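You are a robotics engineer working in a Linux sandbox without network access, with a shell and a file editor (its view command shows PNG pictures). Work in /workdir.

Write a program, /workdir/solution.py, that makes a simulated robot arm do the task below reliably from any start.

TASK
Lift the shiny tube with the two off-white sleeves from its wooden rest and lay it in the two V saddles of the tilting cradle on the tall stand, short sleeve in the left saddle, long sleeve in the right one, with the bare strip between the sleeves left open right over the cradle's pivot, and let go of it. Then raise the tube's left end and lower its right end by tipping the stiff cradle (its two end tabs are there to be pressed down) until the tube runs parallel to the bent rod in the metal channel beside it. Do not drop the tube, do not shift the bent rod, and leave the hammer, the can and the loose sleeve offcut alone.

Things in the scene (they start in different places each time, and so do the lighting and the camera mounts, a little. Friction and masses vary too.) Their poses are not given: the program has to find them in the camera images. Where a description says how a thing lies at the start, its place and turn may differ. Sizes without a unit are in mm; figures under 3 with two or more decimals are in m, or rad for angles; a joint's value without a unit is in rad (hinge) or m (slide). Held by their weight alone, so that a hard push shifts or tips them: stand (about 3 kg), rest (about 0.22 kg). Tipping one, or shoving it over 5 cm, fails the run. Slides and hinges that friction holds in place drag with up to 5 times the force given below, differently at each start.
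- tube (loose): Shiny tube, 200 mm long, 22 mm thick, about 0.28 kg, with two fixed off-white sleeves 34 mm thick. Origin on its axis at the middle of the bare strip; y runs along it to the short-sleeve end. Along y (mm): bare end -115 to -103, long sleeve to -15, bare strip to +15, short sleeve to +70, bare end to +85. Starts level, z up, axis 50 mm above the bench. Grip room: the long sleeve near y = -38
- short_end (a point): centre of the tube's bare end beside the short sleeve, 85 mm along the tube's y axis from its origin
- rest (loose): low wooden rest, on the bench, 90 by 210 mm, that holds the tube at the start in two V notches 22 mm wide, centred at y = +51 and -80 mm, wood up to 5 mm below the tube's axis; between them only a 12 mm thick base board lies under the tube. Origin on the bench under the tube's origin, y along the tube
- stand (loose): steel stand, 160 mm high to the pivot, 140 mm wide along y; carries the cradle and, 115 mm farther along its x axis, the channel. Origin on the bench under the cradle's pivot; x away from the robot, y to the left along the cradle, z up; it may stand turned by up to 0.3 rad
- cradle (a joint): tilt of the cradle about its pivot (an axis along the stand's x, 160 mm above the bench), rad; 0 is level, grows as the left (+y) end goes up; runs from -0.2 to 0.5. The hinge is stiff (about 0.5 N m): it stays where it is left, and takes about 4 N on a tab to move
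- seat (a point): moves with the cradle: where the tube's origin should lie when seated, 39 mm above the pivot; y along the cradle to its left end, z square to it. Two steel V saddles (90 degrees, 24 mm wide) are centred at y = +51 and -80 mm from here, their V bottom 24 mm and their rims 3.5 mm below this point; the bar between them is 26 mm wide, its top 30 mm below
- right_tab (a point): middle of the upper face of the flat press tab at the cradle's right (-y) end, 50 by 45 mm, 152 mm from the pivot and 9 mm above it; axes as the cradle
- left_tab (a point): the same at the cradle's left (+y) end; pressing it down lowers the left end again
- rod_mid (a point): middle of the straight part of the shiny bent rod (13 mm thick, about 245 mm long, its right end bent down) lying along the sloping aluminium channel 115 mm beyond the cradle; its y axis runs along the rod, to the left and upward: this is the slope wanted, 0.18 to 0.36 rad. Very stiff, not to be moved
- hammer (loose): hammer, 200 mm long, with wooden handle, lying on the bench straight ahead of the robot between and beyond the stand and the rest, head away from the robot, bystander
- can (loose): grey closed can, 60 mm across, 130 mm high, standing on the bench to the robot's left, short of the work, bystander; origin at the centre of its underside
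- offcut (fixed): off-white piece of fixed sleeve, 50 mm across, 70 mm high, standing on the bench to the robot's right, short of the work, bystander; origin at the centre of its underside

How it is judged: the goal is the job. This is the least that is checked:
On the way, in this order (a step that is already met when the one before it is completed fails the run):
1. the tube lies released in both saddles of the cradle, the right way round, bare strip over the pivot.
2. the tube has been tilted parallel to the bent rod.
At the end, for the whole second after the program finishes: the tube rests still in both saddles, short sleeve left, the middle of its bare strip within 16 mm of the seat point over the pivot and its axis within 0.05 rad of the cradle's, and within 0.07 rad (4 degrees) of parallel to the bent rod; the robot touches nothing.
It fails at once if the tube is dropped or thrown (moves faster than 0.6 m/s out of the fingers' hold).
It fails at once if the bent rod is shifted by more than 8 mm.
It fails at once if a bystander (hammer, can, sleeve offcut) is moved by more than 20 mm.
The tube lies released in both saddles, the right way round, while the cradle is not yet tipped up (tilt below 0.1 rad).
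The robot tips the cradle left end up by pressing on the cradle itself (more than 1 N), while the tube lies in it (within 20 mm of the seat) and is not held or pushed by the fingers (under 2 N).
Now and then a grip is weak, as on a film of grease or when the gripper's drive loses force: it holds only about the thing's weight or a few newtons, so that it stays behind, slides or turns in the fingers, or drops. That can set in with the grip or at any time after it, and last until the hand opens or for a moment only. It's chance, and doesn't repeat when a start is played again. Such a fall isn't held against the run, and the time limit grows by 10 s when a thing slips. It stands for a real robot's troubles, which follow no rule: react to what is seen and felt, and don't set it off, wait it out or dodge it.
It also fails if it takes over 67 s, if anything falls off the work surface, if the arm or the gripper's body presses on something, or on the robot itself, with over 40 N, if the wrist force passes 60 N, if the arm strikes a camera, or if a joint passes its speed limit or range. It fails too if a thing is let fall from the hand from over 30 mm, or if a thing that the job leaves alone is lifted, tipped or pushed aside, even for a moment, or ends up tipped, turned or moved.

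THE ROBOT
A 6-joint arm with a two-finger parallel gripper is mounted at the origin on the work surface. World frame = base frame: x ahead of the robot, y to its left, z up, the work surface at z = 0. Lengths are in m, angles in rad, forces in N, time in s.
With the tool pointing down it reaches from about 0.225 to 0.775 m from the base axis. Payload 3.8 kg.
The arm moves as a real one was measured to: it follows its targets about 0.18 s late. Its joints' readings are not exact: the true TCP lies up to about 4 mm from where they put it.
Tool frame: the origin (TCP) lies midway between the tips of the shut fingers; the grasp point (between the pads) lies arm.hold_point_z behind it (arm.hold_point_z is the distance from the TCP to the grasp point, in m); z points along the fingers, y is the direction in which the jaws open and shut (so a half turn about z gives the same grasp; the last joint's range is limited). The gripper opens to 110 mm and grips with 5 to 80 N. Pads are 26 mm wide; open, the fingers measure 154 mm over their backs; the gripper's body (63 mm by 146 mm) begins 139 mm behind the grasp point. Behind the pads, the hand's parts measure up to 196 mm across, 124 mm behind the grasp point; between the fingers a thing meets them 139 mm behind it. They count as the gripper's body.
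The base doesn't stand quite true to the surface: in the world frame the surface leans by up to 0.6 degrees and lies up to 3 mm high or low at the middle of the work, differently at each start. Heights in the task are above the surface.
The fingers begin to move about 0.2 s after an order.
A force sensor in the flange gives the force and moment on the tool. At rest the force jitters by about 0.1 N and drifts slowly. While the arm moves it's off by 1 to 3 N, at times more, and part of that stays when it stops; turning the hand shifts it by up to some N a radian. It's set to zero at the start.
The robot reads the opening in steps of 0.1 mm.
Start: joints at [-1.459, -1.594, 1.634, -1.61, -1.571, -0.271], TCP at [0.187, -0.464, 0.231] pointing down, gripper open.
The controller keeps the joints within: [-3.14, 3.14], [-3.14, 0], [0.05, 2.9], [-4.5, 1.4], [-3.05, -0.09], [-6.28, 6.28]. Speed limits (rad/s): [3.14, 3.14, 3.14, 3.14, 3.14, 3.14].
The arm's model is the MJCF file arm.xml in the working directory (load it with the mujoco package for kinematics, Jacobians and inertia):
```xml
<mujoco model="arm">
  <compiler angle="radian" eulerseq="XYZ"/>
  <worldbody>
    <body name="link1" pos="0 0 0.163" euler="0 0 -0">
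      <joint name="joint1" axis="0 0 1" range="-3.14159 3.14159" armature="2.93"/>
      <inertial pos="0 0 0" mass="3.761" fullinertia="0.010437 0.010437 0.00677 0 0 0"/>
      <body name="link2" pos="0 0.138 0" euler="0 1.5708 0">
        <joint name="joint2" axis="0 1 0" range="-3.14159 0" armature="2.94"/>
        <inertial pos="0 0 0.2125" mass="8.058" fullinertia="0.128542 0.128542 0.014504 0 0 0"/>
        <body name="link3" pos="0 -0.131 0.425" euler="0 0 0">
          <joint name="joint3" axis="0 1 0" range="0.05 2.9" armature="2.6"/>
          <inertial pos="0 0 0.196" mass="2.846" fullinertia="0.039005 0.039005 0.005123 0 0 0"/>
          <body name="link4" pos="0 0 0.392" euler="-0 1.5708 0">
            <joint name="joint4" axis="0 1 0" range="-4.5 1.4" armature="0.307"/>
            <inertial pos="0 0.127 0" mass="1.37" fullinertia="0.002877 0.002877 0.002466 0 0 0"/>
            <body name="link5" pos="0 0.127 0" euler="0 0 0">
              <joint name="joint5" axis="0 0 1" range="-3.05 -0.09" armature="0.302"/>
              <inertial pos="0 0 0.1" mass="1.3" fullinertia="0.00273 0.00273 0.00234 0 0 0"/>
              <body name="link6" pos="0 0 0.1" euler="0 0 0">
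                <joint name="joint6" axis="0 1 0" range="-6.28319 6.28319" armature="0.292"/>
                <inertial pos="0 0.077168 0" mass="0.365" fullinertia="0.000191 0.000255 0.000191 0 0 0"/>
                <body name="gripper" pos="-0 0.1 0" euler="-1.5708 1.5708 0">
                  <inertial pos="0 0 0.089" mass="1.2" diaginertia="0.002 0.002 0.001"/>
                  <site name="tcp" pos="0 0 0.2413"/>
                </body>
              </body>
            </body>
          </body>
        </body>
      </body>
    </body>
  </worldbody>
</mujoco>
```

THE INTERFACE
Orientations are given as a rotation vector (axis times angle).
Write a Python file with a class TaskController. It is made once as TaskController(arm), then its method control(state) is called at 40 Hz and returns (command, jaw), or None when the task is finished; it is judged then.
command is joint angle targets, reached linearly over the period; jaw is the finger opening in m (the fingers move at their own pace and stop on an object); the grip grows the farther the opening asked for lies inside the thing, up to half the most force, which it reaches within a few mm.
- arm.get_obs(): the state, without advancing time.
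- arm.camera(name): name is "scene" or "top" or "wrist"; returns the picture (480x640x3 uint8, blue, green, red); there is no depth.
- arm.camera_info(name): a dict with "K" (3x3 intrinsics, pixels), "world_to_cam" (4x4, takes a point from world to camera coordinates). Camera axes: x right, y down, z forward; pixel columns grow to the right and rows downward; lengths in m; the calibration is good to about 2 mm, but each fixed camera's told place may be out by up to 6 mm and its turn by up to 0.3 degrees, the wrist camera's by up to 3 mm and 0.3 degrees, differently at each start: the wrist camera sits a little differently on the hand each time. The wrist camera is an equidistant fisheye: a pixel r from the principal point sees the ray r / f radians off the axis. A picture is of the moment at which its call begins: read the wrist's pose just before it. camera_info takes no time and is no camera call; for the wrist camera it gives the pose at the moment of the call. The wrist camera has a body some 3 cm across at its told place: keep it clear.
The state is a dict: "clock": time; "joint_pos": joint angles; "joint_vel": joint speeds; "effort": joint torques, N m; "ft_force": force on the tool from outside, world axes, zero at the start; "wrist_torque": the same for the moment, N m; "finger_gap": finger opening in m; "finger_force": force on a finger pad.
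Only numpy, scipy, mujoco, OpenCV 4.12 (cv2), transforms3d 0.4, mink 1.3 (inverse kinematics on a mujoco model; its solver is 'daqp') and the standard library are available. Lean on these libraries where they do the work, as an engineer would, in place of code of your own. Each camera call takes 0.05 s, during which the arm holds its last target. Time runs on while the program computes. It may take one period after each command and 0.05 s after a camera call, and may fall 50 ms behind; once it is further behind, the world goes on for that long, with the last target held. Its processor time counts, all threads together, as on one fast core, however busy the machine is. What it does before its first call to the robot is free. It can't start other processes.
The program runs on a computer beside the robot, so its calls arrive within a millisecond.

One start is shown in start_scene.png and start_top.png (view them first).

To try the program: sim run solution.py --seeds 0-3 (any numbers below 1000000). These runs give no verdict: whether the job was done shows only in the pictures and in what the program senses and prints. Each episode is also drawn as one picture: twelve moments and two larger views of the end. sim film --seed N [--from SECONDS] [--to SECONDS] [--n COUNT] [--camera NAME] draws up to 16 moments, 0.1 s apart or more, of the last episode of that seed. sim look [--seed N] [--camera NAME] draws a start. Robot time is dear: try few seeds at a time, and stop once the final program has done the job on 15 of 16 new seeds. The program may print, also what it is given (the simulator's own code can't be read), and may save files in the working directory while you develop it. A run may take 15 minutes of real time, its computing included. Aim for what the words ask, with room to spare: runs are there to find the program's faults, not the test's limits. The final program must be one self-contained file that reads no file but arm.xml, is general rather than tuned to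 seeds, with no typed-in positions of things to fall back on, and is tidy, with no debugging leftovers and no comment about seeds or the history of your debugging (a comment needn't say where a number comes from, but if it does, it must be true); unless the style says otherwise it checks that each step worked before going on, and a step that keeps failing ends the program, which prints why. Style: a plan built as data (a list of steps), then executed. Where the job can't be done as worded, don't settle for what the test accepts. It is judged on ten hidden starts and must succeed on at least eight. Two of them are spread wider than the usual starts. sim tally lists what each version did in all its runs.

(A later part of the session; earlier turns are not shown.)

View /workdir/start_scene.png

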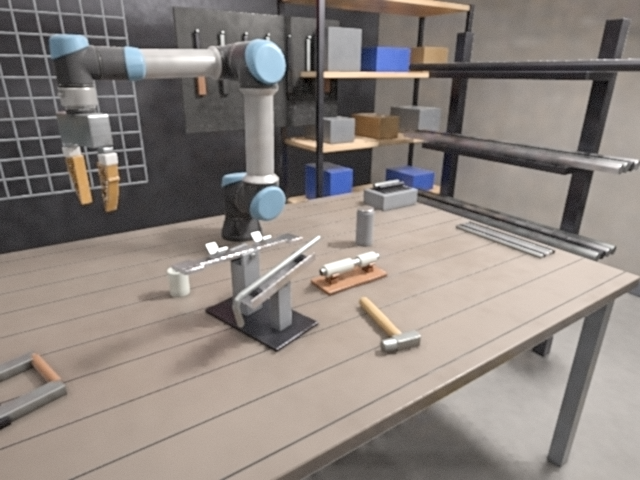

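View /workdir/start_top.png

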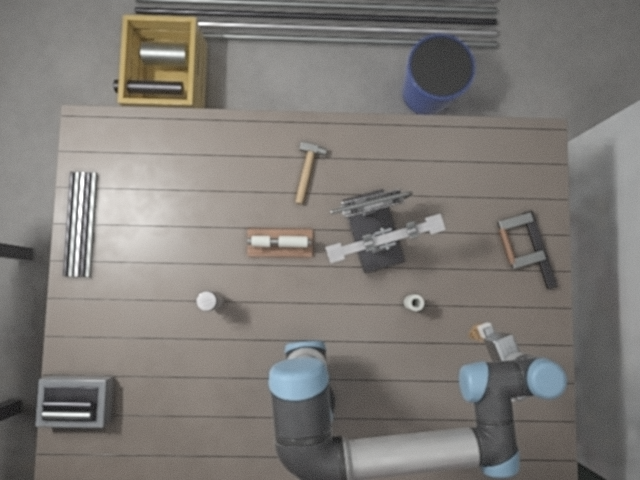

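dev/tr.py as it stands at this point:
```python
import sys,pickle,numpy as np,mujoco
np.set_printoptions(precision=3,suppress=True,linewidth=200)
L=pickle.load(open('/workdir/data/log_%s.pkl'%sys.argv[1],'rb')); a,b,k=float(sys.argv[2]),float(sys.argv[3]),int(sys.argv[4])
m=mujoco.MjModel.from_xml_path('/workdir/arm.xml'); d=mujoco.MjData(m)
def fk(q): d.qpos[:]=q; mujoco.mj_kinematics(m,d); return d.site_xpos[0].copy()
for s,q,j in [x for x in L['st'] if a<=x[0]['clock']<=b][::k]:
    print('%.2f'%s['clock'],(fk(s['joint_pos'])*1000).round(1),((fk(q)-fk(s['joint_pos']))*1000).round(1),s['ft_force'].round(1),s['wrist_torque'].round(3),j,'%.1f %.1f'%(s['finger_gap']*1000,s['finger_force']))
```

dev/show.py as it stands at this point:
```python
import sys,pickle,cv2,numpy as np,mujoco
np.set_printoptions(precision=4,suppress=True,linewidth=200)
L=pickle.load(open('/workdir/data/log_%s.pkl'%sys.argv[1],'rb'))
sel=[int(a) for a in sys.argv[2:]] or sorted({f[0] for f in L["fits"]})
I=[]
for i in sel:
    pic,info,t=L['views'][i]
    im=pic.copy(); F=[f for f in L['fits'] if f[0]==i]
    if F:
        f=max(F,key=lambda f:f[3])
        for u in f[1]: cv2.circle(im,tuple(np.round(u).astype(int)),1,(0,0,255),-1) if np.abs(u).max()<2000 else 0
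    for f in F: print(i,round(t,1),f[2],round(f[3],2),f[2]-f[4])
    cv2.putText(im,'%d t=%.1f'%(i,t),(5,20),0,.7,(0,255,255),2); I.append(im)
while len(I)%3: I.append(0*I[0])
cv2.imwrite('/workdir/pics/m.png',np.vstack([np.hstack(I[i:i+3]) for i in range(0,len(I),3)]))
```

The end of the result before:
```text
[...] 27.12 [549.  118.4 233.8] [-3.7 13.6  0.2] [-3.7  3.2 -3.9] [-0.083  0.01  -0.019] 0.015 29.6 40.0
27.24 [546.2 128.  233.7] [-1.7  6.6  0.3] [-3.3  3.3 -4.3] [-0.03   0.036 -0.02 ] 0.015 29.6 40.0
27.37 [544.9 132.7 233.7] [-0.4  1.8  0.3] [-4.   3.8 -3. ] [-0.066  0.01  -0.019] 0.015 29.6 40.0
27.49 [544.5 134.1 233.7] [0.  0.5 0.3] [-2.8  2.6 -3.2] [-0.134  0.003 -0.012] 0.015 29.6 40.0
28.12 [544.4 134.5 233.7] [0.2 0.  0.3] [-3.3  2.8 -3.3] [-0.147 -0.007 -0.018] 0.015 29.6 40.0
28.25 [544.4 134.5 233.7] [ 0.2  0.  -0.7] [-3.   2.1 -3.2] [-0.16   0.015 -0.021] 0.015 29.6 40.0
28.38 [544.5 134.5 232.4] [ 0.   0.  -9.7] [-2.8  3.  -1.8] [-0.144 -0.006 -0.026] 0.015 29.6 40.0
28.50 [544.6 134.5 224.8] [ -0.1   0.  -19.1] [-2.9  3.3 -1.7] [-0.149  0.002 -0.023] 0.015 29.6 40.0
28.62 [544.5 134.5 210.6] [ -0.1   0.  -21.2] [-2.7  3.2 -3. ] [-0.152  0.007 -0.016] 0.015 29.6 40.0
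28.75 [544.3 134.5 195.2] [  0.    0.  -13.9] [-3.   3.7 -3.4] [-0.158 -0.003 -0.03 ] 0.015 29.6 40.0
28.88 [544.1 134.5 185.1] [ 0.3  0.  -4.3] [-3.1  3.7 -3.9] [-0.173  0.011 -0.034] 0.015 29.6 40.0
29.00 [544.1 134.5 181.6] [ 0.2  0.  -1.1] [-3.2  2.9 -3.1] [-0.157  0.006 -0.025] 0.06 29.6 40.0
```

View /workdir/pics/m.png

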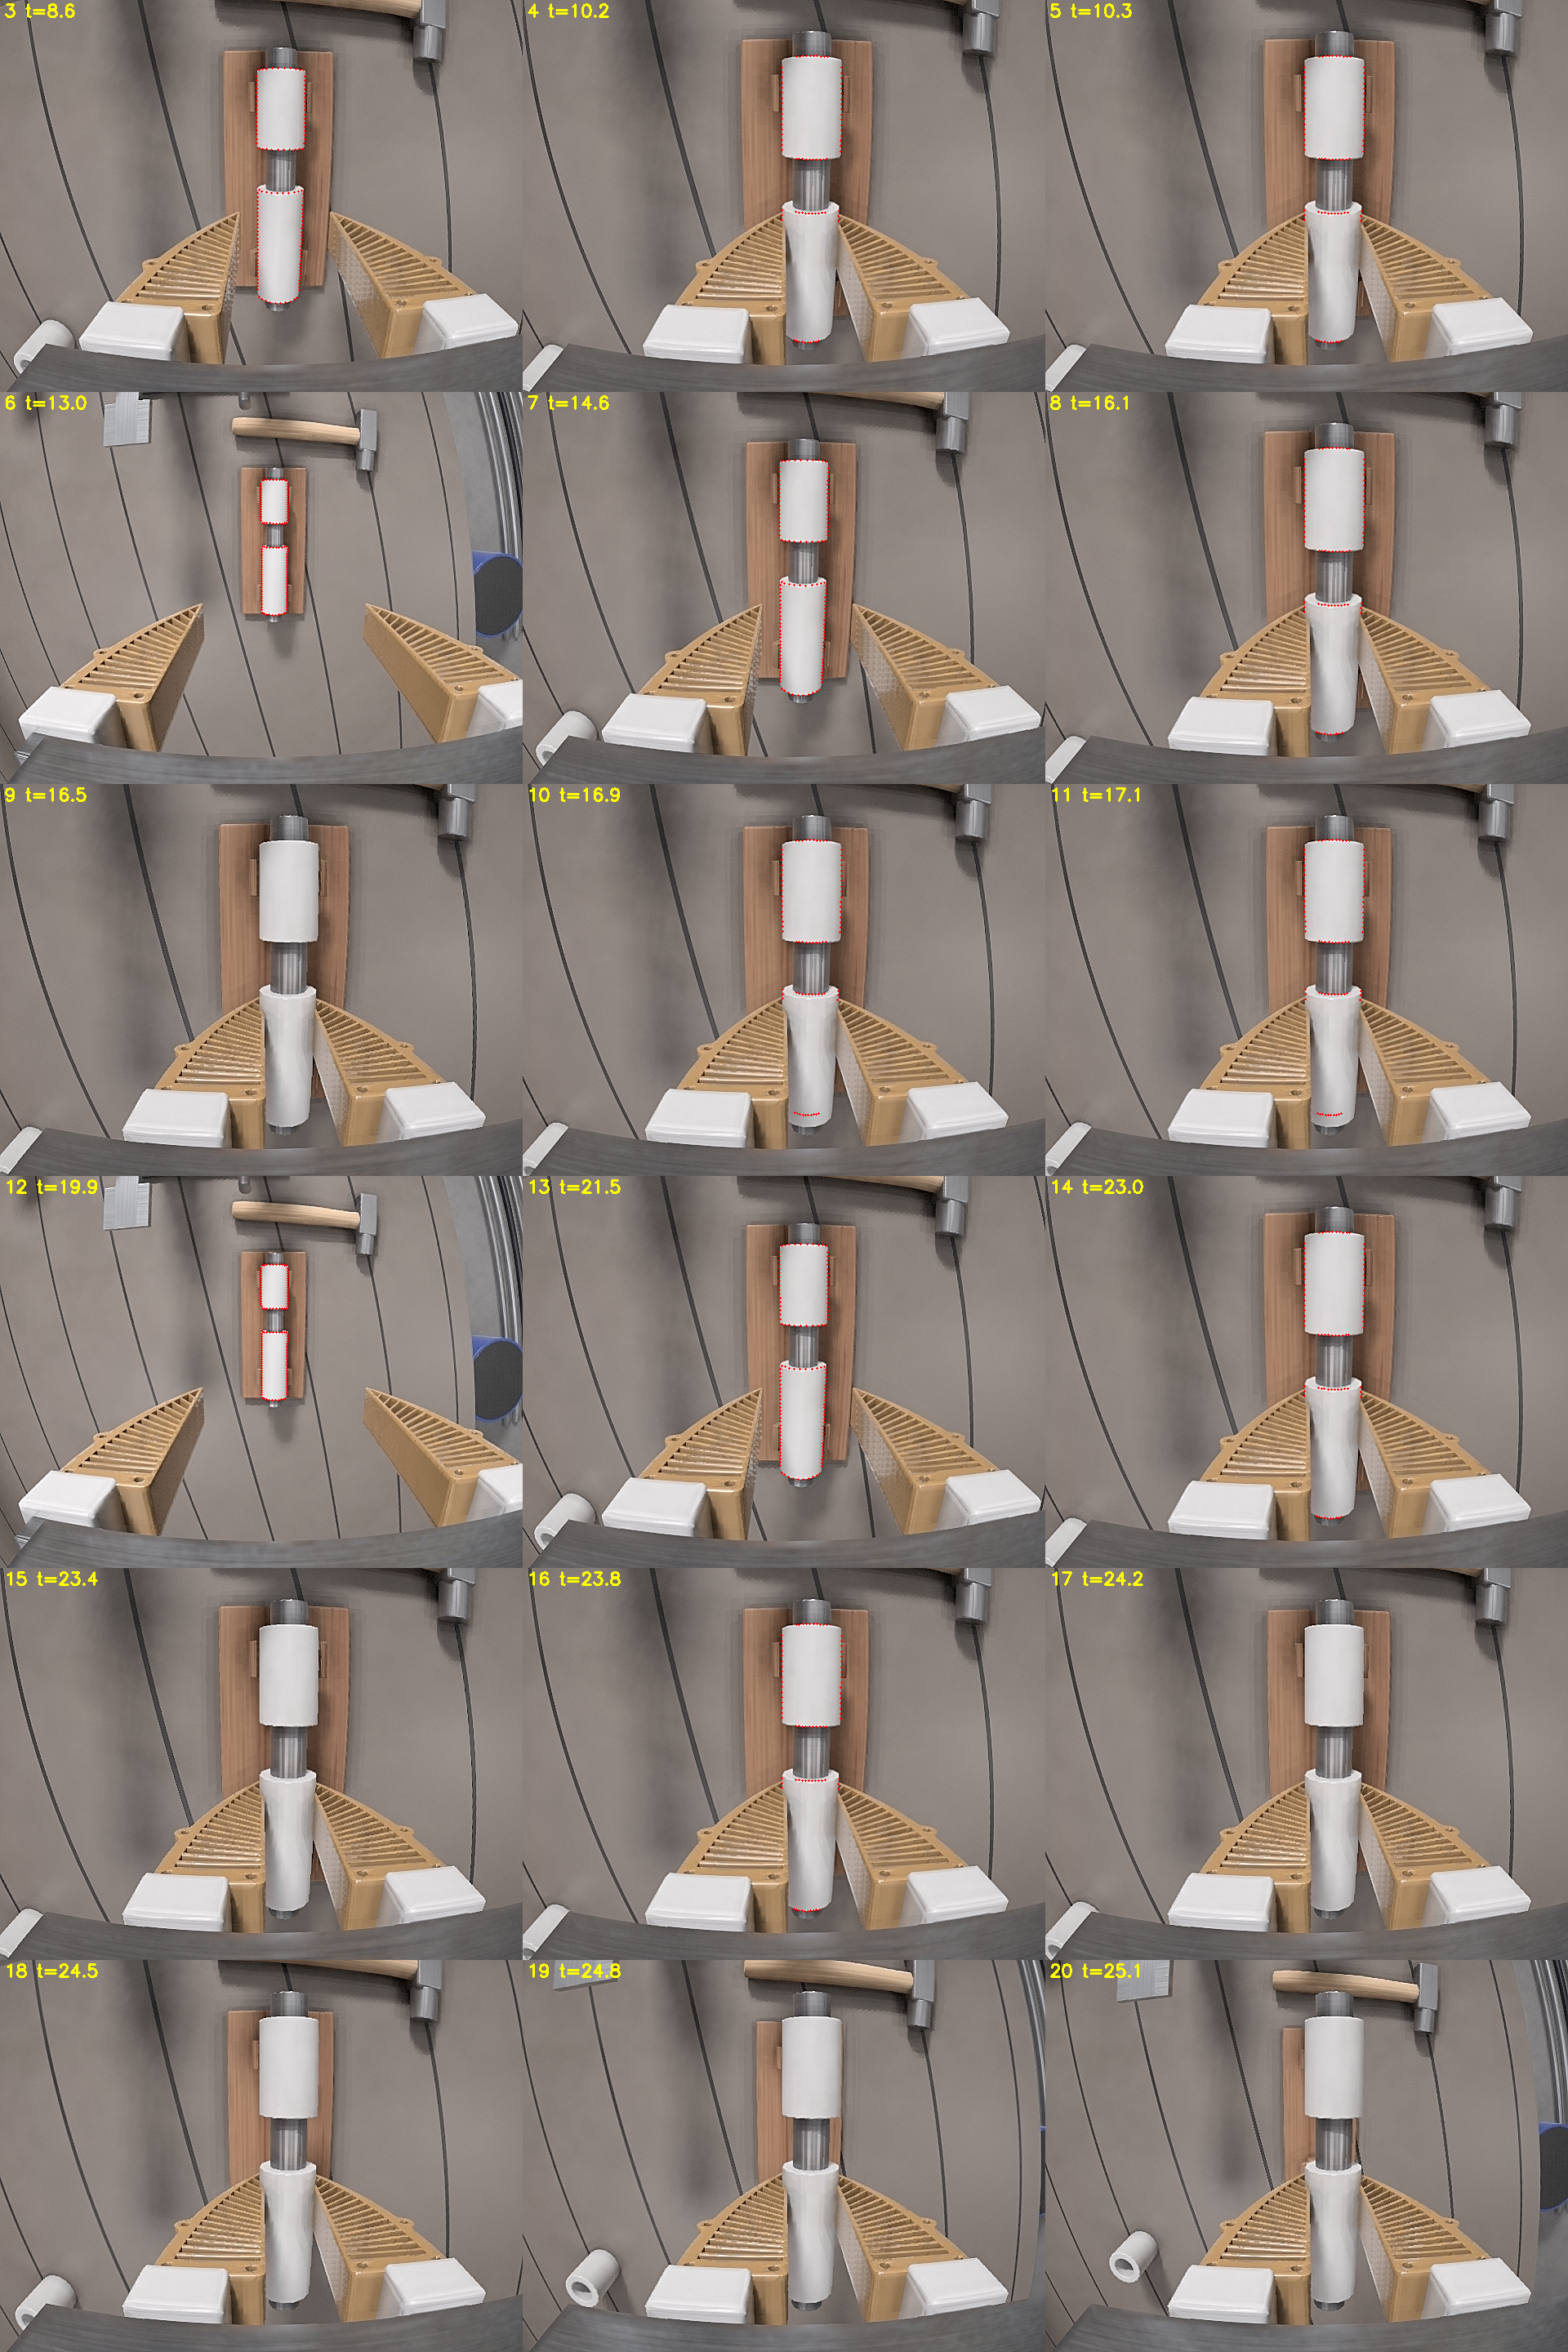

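```bash
cd /workdir; python dev/tr.py 18452421 13 25 5; python dev/show.py 18452421 | tail -12|cut -c1-150;  python dev/tr.py 18511760 37 42.5 6
```

View /workdir/pics/m.png

```text
13.07 [ 564.6 -133.4  235.1] [ 0.2 -0.2  0.1] [-7.2 11.3 -2. ] [-0.072  0.006 -0.118] 0.015 31.0 40.0
13.19 [ 564.7 -133.5  234.7] [ 0.1 -0.1 -5.2] [-7.5 11.5 -1.8] [-0.068 -0.001 -0.121] 0.015 31.0 40.0
13.37 [ 564.7 -133.6  227.3] [ 0.  -0.  -9.8] [-6.9 11.4 -1.6] [-0.089 -0.012 -0.125] 0.015 31.0 40.0
13.49 [ 564.8 -133.7  219.2] [ -0.   -0.  -16.5] [-7.9 10.9 -1.1] [-0.083  0.005 -0.127] 0.015 31.0 40.0
13.67 [ 564.7 -133.7  201.9] [  0.1  -0.  -12.1] [-6.3 11.2 -2.6] [-0.096 -0.025 -0.128] 0.015 31.0 40.0
13.79 [ 564.7 -133.7  192.4] [ 0.1 -0.  -9.9] [-6.8 11.1 -2.2] [-0.086 -0.019 -0.127] 0.015 31.0 40.0
13.92 [ 564.6 -133.7  185.4] [ 0.2 -0.1 -3.5] [-7.5 11.3 -2.2] [-0.08  -0.003 -0.126] 0.015 31.0 40.0
14.04 [ 564.6 -133.7  182.6] [ 0.2 -0.1 -0.7] [-7.1 10.9 -1.6] [-0.09   0.004 -0.121] 0.015 31.0 40.0
14.17 [ 564.6 -133.7  181.9] [ 0.1 -0.1  0. ] [-7.  10.9 -1.5] [-0.08   0.003 -0.124] 0.015 31.0 40.0
14.34 [ 564.6 -133.7  181.7] [ 0.1 -0.   0.2] [-7.4 11.4 -1.6] [-0.102 -0.009 -0.121] 0.015 31.0 40.0
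14.47 [ 564.6 -133.7  181.7] [ 0.1 -0.   0.1] [-7.5 11.3 -1.9] [-0.084  0.    -0.124] 0.015 31.0 40.0
14.59 [ 564.6 -133.7  181.6] [ 0.1 -0.  -0.2] [-7.1 11.3 -1.7] [-0.09  -0.014 -0.128] 0.015 31.0 40.0
14.72 [ 564.6 -133.7  181.2] [ 0.1 -0.  -0.6] [-7.4 11.  -1.5] [-0.084 -0.001 -0.126] 0.015 31.0 40.0
14.84 [ 564.6 -133.7  180.7] [ 0.1 -0.  -0.8] [-7.2 11.2 -1.3] [-0.098 -0.002 -0.126] 0.015 31.0 40.0
14.97 [ 564.6 -133.6  179.9] [ 0.1 -0.  -1. ] [-7.4 11.1 -1.7] [-0.111 -0.005 -0.124] 0.015 31.0 40.0
15.09 [ 564.6 -133.6  178.9] [ 0.1 -0.  -1.1] [-7.3 10.7 -1.4] [-0.084 -0.015 -0.122] 0.015 31.0 40.0
15.22 [ 564.6 -133.6  178. ] [ 0.1  0.  -1. ] [-8.8 11.4  0. ] [-0.092  0.377 -0.161] 0.015 31.0 40.0
15.34 [ 564.5 -133.7  177.8] [0.1 0.1 0.1] [-10.3  11.2   3.8] [-0.034  1.    -0.13 ] 0.06 31.0 40.0
15.47 [ 564.5 -133.7  177.9] [0.1 0.1 0. ] [-7.8 10.5  0.4] [-0.095  0.19  -0.11 ] 0.06 34.1 0.3
15.59 [ 564.6 -133.6  177.9] [-0.  0.  0.] [-7.2 10.9  0.4] [-0.017  0.009 -0.121] 0.06 57.4 0.0
15.72 [ 564.6 -133.6  177.9] [ 0. -0.  0.] [-6.9 11.   0.3] [-0.009  0.007 -0.12 ] 0.06 59.9 0.0
15.84 [ 564.5 -133.6  178.1] [ 0.1 -0.2  7.2] [-7.4 10.7 -0.2] [-0.005  0.005 -0.126] 0.06 60.0 0.0
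15.97 [ 564.4 -133.7  184.1] [ 0.4 -0.7 23.7] [-7.5 10.9 -0.8] [-0.004  0.012 -0.126] 0.06 60.0 0.0
16.09 [ 564.9 -134.3  201.2] [ 0.1 -0.7 24.8] [-8.1 10.3 -0.9] [ 0.002  0.006 -0.13 ] 0.06 60.0 0.0
16.22 [ 565.3 -135.   218.4] [-0.3 -0.1  9.5] [-7.8 10.7  0.9] [-0.002  0.009 -0.12 ] 0.06 60.0 0.0
16.34 [ 565.2 -135.1  225.5] [-0.2  0.   2.4] [-7.2 10.8  0.3] [ 0.004  0.022 -0.118] 0.06 60.0 0.0
16.47 [ 565.  -135.1  227.3] [-0.1  0.   0.6] [-7.2 11.1 -0.1] [-0.005  0.001 -0.122] 0.06 60.0 0.0
16.64 [ 565.  -135.1  227.8] [-0.   0.   0.7] [-6.8 11.1 -0.1] [ 0.003  0.008 -0.13 ] 0.0 60.0 0.0
16.77 [ 564.8 -135.   229.5] [ 0.2 -0.1 18.6] [-7.3 10.8 -1.6] [ 0.005 -0.    -0.126] 0.0 60.0 0.0
16.89 [ 564.9 -135.   243.5] [ 0.1 -0.  30.8] [-6.6 11.1 -1.1] [-0.005 -0.    -0.113] 0.0 43.0 0.0
17.02 [ 565.4 -135.3  264.9] [-0.3 -0.3 15.1] [-6.9 11.1  1.3] [ 0.006 -0.002 -0.134] 0.0 5.2 0.0
17.14 [ 565.4 -135.8  276. ] [ 1. -5.  4.] [-7.5 11.8  0.3] [ 0.088  0.062 -0.133] 0.0 0.4 0.0
17.27 [ 566.3 -139.7  279.1] [  2.9 -11.8   0.9] [-7.2 11.4 -0.3] [ 0.086  0.027 -0.131] 0.0 0.4 0.0
17.39 [ 568.5 -148.5  280. ] [  4.4 -18.    0. ] [-6.4 11.4 -0.7] [ 0.053 -0.014 -0.137] 0.0 0.4 0.0
17.52 [ 571.9 -161.7  280.2] [  5.5 -22.5  -0.2] [-4.2 13.   0.3] [-0.016 -0.078 -0.149] 0.0 0.4 0.0
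17.64 [ 576.2 -178.2  280.3] [  5.9 -24.7  -0.3] [-4.2 12.3  0.2] [-0.117 -0.15  -0.163] 0.0 0.4 0.0
17.77 [ 580.8 -196.2  280.2] [  5.8 -24.4  -0.2] [-2.6 11.5  0.8] [-0.252 -0.213 -0.159] 0.0 0.4 0.0
17.89 [ 585.3 -214.   280.1] [  5.1 -21.6  -0.1] [ 0.9 11.6  1.6] [-0.401 -0.238 -0.167] 0.0 0.4 0.0
18.02 [ 589.1 -229.7  280. ] [  3.9 -16.6   0. ] [1.  9.6 0.6] [-0.512 -0.22  -0.154] 0.0 0.4 0.0
18.14 [ 592.  -241.8  279.9] [ 2.4 -9.9  0.1] [2.  8.3 0.2] [-0.599 -0.201 -0.146] 0.0 0.4 0.0
18.27 [ 593.7 -248.9  279.9] [ 0.9 -3.3 -1.9] [2.4 7.9 0.4] [-0.639 -0.189 -0.14 ] 0.0 0.4 0.0
18.39 [ 594.4 -251.4  277.8] [  0.2  -0.6 -11.8] [2.9 7.7 0.9] [-0.546 -0.154 -0.139] 0.0 0.4 0.0
18.52 [ 594.7 -252.   268.8] [ -0.2   0.3 -23.1] [2.1 7.9 2.2] [-0.527 -0.153 -0.119] 0.0 0.4 0.0
18.64 [ 594.8 -252.   251.7] [ -0.4   0.6 -30.4] [2.5 7.2 1.9] [-0.549 -0.15  -0.134] 0.0 0.4 0.0
18.77 [ 594.8 -251.8  229.5] [ -0.5   0.6 -31.6] [1.9 8.5 1.3] [-0.549 -0.158 -0.129] 0.0 0.4 0.0
18.89 [ 594.7 -251.6  206.6] [ -0.4   0.5 -26.1] [1.6 7.4 1.2] [-0.562 -0.164 -0.139] 0.0 0.4 0.0
19.02 [ 594.4 -251.2  187.9] [ -0.2   0.3 -15.2] [ 2.   7.6 -0.1] [-0.586 -0.175 -0.138] 0.0 0.4 0.0
19.14 [ 594.2 -250.9  177.1] [ 0.   0.  -4.6] [ 2.2  7.1 -0.1] [-0.571 -0.155 -0.118] 0.0 0.4 0.0
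19.27 [ 594.2 -250.9  173.7] [ 0.   0.  -1.2] [2.3 7.2 0.3] [-0.57  -0.148 -0.132] 0.0 0.4 0.0
19.39 [ 594.2 -250.9  172.8] [ 0.  -0.  -0.3] [2.6 7.5 0.3] [-0.551 -0.162 -0.135] 0.0 0.4 0.0
19.52 [ 594.2 -250.9  172.6] [ 0.  -0.  -0.1] [2.4 7.3 0.7] [-0.548 -0.153 -0.116] 0.0 0.4 0.0
19.64 [ 594.2 -250.9  172.5] [-0.   0.  -0.8] [2.3 7.  0.9] [-0.563 -0.157 -0.116] 0.0 0.4 0.0
19.77 [ 594.2 -250.9  171.9] [-0.   0.  -1.2] [2.1 7.3 0.2] [-0.552 -0.153 -0.109] 0.0 0.4 0.0
19.89 [ 594.2 -250.9  171. ] [-0.   0.  -1.3] [2.2 7.8 0.3] [-0.542 -0.165 -0.131] 0.0 0.4 0.0
20.02 [ 594.2 -250.8  170. ] [-0.   0.  -1.3] [2.1 7.6 0.7] [-0.548 -0.149 -0.118] 0.0 0.4 0.0
20.14 [ 594.2 -250.8  169. ] [-0.   0.  -1.4] [1.9 7.6 0.8] [-0.564 -0.15  -0.132] 0.0 0.4 0.0
20.27 [ 594.2 -250.8  168.1] [-0.   0.  -1.4] [2.3 8.  0.4] [-0.553 -0.159 -0.119] 0.0 0.4 0.0
20.39 [ 594.2 -250.8  167.1] [-0.   0.  -1.4] [2.5 7.6 1. ] [-0.557 -0.171 -0.139] 0.0 0.4 0.0
20.52 [ 594.2 -250.7  166. ] [-0.   0.  -1.4] [2.  7.7 0.7] [-0.545 -0.157 -0.123] 0.0 0.4 0.0
20.64 [ 594.2 -250.7  165.1] [-0.   0.  -1.4] [2.2 7.6 0.9] [-0.549 -0.153 -0.123] 0.0 0.4 0.1
20.77 [ 594.2 -250.7  164.3] [-0.1  0.   0.2] [1.4 7.4 7. ] [-0.061  0.253 -0.066] 0.0 0.4 2.9
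20.89 [ 594.2 -250.8  164.5] [-0.1  0.  -0.6] [1.3 7.7 4.2] [-0.239  0.118 -0.08 ] 0.0 0.4 1.7
21.02 [ 594.2 -250.8  164.3] [-0.1 -0.  -1.8] [1.  7.4 6.7] [ 0.006  0.316 -0.056] 0.0 0.4 2.9
21.14 [ 594.2 -250.8  163.4] [-0.1  0.  -3.1] [0.8 7.7 6.9] [ 0.073  0.426 -0.024] 0.0 0.4 3.1
21.27 [ 594.3 -250.9  161.5] [-0.1  0.  -4.1] [1.2 8.1 6.8] [ 0.035  0.482 -0.021] 0.0 0.4 3.2
21.39 [ 594.2 -250.9  158.9] [-0.1  0.1 -4.8] [0.3 7.8 7.4] [ 0.042  0.51  -0.007] 0.0 0.4 3.2
21.52 [ 594.2 -250.8  155.8] [-0.1  0.2 -5.3] [0.2 8.1 7.2] [0.045 0.553 0.001] 0.0 0.4 3.2
21.64 [ 594.2 -250.7  152.3] [-0.1  0.3 -5.6] [0.7 8.4 7.6] [0.1   0.585 0.012] 0.0 0.4 3.2
21.77 [ 594.1 -250.5  148.6] [-0.1  0.4 -5.5] [0.4 8.1 7.6] [0.125 0.624 0.021] 0.0 0.4 3.2
21.89 [ 594.  -250.2  144.9] [-0.1  0.5 -5.3] [-0.3  7.7  7.2] [0.132 0.684 0.021] 0.0 0.4 3.1
22.02 [ 593.9 -249.9  141.5] [-0.1  0.5 -4.7] [-0.2  8.3  6.9] [0.136 0.724 0.021] 0.0 0.4 3.1
22.14 [ 593.8 -249.5  138.4] [-0.1  0.5 -4. ] [0.2 8.6 6.9] [0.159 0.765 0.03 ] 0.0 0.4 3.1
22.27 [ 593.7 -249.2  135.9] [-0.   0.4 -3. ] [0.5 8.1 7.2] [0.159 0.785 0.056] 0.0 0.4 3.0
22.39 [ 593.6 -248.9  134. ] [ 0.   0.2 -2. ] [-0.   8.3  7.3] [0.168 0.816 0.025] 0.0 0.4 3.0
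22.52 [ 593.6 -248.7  133. ] [ 0.   0.1 -1. ] [-0.3  8.   7.3] [0.147 0.793 0.044] 0.0 0.4 2.9
22.64 [ 593.5 -248.7  132.6] [ 0.1  0.  -0.6] [-0.5  8.3  7.4] [0.167 0.825 0.049] 0.0 0.4 2.9
22.77 [ 593.5 -248.7  132.6] [ 0.3 -0.8  3.5] [-0.1  8.4  6.8] [0.105 0.734 0.029] 0.0 0.4 2.7
22.89 [ 593.6 -249.4  135.9] [ 1.3 -4.4 18.7] [ 2.7  8.6 -1.2] [-0.55  -0.162 -0.117] 0.0 0.4 0.0
23.02 [ 594.6 -252.7  149.8] [ 1.7 -6.4 27.9] [ 2.6  8.4 -0.9] [-0.566 -0.18  -0.142] 0.0 0.4 0.0
23.14 [ 596.1 -257.5  169.7] [ 1.  -4.6 20.8] [ 2.2  7.7 -0. ] [-0.542 -0.179 -0.123] 0.0 0.4 0.0
23.27 [ 597.  -260.8  184.5] [ 0.1 -1.3 16.8] [2.2 7.8 0.1] [-0.573 -0.177 -0.129] 0.11 0.4 0.0
23.39 [ 597.  -261.7  198.1] [ 0.1 -0.4 37.3] [ 1.7  7.5 -1.7] [-0.614 -0.209 -0.135] 0.11 3.4 0.0
23.52 [ 597.5 -262.3  225.6] [-0.4  0.2 44. ] [ 3.   7.2 -1.4] [-0.583 -0.19  -0.134] 0.11 46.0 0.0
23.64 [ 598.  -262.8  256.9] [-0.9  0.7 23.1] [1.2 7.5 1.2] [-0.491 -0.176 -0.128] 0.11 96.4 0.0
23.77 [ 597.5 -262.3  273.7] [-3.1  3.5  6.6] [3.  7.3 1.2] [-0.548 -0.218 -0.134] 0.11 109.1 0.0
23.89 [ 595.1 -259.6  278.4] [-7.3  8.5  2.2] [3.1 7.  0.4] [-0.607 -0.219 -0.154] 0.11 109.9 0.0
24.02 [ 589.8 -253.3  280. ] [-11.8  13.9   1.1] [ 2.9  7.6 -0.1] [-0.608 -0.172 -0.136] 0.11 110.0 0.0
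24.14 [ 581.3 -243.2  281.1] [-15.8  18.6   0.7] [2.  7.8 1. ] [-0.554 -0.08  -0.138] 0.11 110.0 0.0
24.27 [ 569.8 -229.8  282.2] [-18.8  22.2   0.4] [3.1 6.7 1.4] [-0.511  0.058 -0.123] 0.11 110.0 0.0
24.39 [ 556.2 -213.8  283.3] [-20.5  24.3   0.2] [1.3 6.3 0.8] [-0.466  0.224 -0.136] 0.11 110.0 0.0
24.52 [ 541.3 -196.2  284.4] [-20.8  24.7   0.1] [2.6 7.7 0.4] [-0.378  0.419 -0.121] 0.11 110.0 0.0
24.64 [ 526.1 -178.3  285.3] [-19.7  23.5  -0. ] [0.7 7.9 0.8] [-0.317  0.584 -0.108] 0.11 110.0 0.0
24.77 [ 511.6 -161.3  286. ] [-17.3  20.7  -0. ] [1.7 7.5 0.9] [-0.25   0.762 -0.095] 0.11 110.0 0.0
24.89 [ 498.9 -146.3  286.5] [-13.9  16.6  -0. ] [-0.1  8.1  1.4] [-0.185  0.912 -0.08 ] 0.11 110.0 0.0
1 3.4 [ 0.5534 -0.0999  0.1584  0.2641  0.0246] 0.98 [ 0.0051 -0.0043 -0.0016 -0.0059  0.0246]
1 3.4 [ 0.5534 -0.0999  0.1584  0.2641  0.234 ] 0.99 [ 0.0051 -0.0043 -0.0016 -0.0059  0.134 ]
2 5.2 [ 0.4434  0.2569  0.0482  0.21   -0.01  ] 0.99 [ 0.0025 -0.0096 -0.0018 -0.0084 -0.01  ]
3 6.8 [ 0.4425  0.2567  0.0488  0.2083 -0.0075] 0.97 [-0.0009 -0.0002  0.0006 -0.0017  0.0024]
4 8.4 [ 0.4406  0.2563  0.0485  0.2009 -0.0085] 0.99 [-0.0019 -0.0004 -0.0003 -0.0073 -0.001 ]
6 9.1 [ 0.4403  0.2563  0.06    0.2048 -0.0121] 0.99 [-0.0001  0.     -0.      0.0038 -0.0036]
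18 13.0 [ 0.5534 -0.1005  0.2545  0.2639  0.0254] 0.99 [-0.      0.0001 -0.0001 -0.0001  0.0002]
21 14.2 [ 0.5535 -0.1009  0.2013  0.2639  0.0251] 0.98 [ 0.     -0.     -0.     -0.0002 -0.0001]
22 16.6 [ 0.5534 -0.1012  0.1966  0.2637  0.0127] 0.97 [-0.0002 -0.0003 -0.0007 -0.0004 -0.0121]
23 25.5 [ 0.5528 -0.0997  0.1582  0.2553  0.2223] 0.98 [-0.0006  0.0002 -0.0002 -0.0089 -0.0117]
23 25.5 [ 0.5535 -0.0998  0.1583  0.2618  0.2255] 0.93 [ 0.0001  0.0002 -0.0001 -0.0023  0.0215]
23 25.5 [ 0.5557 -0.1048  0.1953  0.2598  0.2205] 0.96 [ 0.0007  0.0033 -0.0009  0.0045 -0.0018]
37.01 [514.2  16.9 278. ] [ -0.3  -0.7 -15.2] [-0.   2.4  1.4] [-0.674  0.177  0.003] 0.0 0.4 0.0
37.16 [514.2  16.3 263.3] [ -0.3   0.2 -26.3] [0.5 1.1 0.8] [-0.655  0.167  0.004] 0.0 0.4 0.0
37.31 [514.3  16.3 239.5] [ -0.3   0.4 -31.2] [0.6 2.1 1.1] [-0.656  0.163  0.011] 0.0 0.4 0.0
37.46 [514.3  16.5 212.3] [ -0.3   0.3 -27.1] [-0.6  1.1  0.3] [-0.682  0.173  0.011] 0.0 0.4 0.0
37.61 [514.2  16.7 189.7] [ -0.1   0.2 -14.9] [0.1 2.  0. ] [-0.702  0.182 -0.001] 0.0 0.4 0.0
37.76 [514.   16.9 178.1] [ 0.1  0.  -3.5] [ 0.2  1.8 -0.1] [-0.706  0.175  0.005] 0.0 0.4 0.0
37.91 [514.   16.9 175.3] [ 0.  -0.  -0.7] [-0.4  1.9  1.2] [-0.677  0.159  0.011] 0.0 0.4 0.0
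38.06 [514.   16.9 174.8] [ 0.  -0.  -0.1] [-0.2  2.2  0.9] [-0.681  0.168  0.017] 0.0 0.4 0.0
38.21 [514.   16.9 174.7] [-0.   0.  -0.6] [-0.3  2.   0.8] [-0.691  0.155  0.012] 0.0 0.4 0.0
38.36 [514.1  16.9 174. ] [-0.   0.  -1.2] [0.1 2.  1. ] [-0.674  0.159  0.015] 0.0 0.4 0.0
38.51 [514.   16.9 173. ] [ 0.   0.  -1.3] [0.  1.7 0.5] [-0.67   0.169  0.007] 0.0 0.4 0.0
38.66 [514.1  16.9 171.8] [-0.   0.  -1.4] [-0.1  1.9  0.4] [-0.674  0.158  0.004] 0.0 0.4 0.0
38.81 [514.1  17.  170.6] [ 0.   0.  -1.4] [0.3 2.2 0.6] [-0.664  0.165  0.004] 0.0 0.4 0.0
38.96 [514.1  17.  169.4] [ 0.   0.  -1.4] [0.2 1.8 0.8] [-0.683  0.16  -0.001] 0.0 0.4 0.0
39.11 [514.1  17.  168.2] [ 0.   0.  -1.4] [0.1 1.7 0.6] [-0.676  0.167 -0.   ] 0.0 0.4 0.0
39.26 [514.2  17.  167.1] [-0.1  0.  -1.5] [-0.8  1.9  3.5] [-0.442  0.253  0.057] 0.0 0.4 1.5
39.41 [514.2  17.  167. ] [-0.1 -0.  -0.2] [-1.   1.4  4.4] [-0.383  0.344  0.07 ] 0.0 0.4 1.8
39.56 [514.2  17.  166.9] [-0.2 -0.  -1.4] [-1.2  1.5  4.8] [-0.316  0.359  0.08 ] 0.0 0.4 2.1
39.71 [514.2  16.9 165.8] [-0.2 -0.  -2.6] [-1.   1.5  5.9] [-0.283  0.426  0.097] 0.0 0.4 2.5
39.86 [514.2  16.9 163.7] [-0.2 -0.  -3.6] [-1.7  1.9  5.5] [-0.306  0.422  0.109] 0.0 0.4 2.5
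40.01 [514.2  16.8 160.7] [-0.2  0.  -4.4] [-1.5  1.5  6.1] [-0.297  0.428  0.111] 0.0 0.4 2.5
40.16 [514.2  16.8 157.1] [-0.2  0.1 -5. ] [-1.1  0.8  6.1] [-0.29   0.427  0.102] 0.0 0.4 2.5
40.31 [514.3  17.  153. ] [-0.1  0.2 -5.3] [-0.9  2.1  5.6] [-0.222  0.443  0.103] 0.0 0.4 2.5
40.46 [514.3  17.2 148.7] [-0.1  0.4 -5.4] [-1.3  2.3  5.7] [-0.226  0.439  0.104] 0.0 0.4 2.5
40.61 [514.4  17.6 144.3] [-0.1  0.5 -5.2] [-1.4  1.6  5.8] [-0.231  0.435  0.102] 0.0 0.4 2.5
40.76 [514.5  18.  140.1] [-0.   0.6 -4.7] [-1.1  2.6  6.1] [-0.231  0.434  0.105] 0.0 0.4 2.5
40.91 [514.6  18.5 136.2] [-0.   0.6 -4.1] [-0.8  2.1  5.5] [-0.226  0.445  0.116] 0.0 0.4 2.4
41.06 [514.8  19.  133. ] [-0.   0.5 -3.2] [-1.2  1.8  5.6] [-0.233  0.448  0.107] 0.0 0.4 2.4
41.21 [514.9  19.4 130.6] [-0.1  0.3 -2.2] [-1.4  1.4  5.9] [-0.232  0.44   0.122] 0.0 0.4 2.3
41.36 [514.9  19.7 129. ] [-0.1  0.1 -1.2] [-1.4  1.9  5.1] [-0.228  0.427  0.117] 0.0 0.4 2.3
41.51 [515.   19.9 128.3] [-0.  -0.1  0.5] [-1.   1.9  5.4] [-0.221  0.422  0.112] 0.0 0.4 2.3
41.66 [514.6  19.3 130.3] [-0.8 -4.1 15.4] [-0.3  1.9 -0.8] [-0.675  0.165  0.016] 0.0 0.4 0.0
41.81 [513.7  15.3 145.4] [-1.8 -7.3 27.7] [-0.2  1.9 -1.6] [-0.685  0.166  0.006] 0.0 0.4 0.0
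41.96 [512.5   8.9 168.9] [-1.6 -4.4 17.4] [0.4 2.2 0.9] [-0.692  0.166  0.011] 0.0 0.4 0.0
42.11 [511.4   5.4 184. ] [-0.5 -1.  23.4] [-0.4  2.2 -1.1] [-0.74   0.192  0.013] 0.11 0.4 0.0
42.26 [511.1   4.6 207.5] [-0.1 -0.1 44.4] [ 0.9  0.9 -0.8] [-0.739  0.188  0.012] 0.11 26.4 0.0
42.41 [511.7   4.1 245.9] [-0.8  0.3 33.5] [0.2 1.  1.1] [-0.655  0.153  0.003] 0.11 87.3 0.0
```

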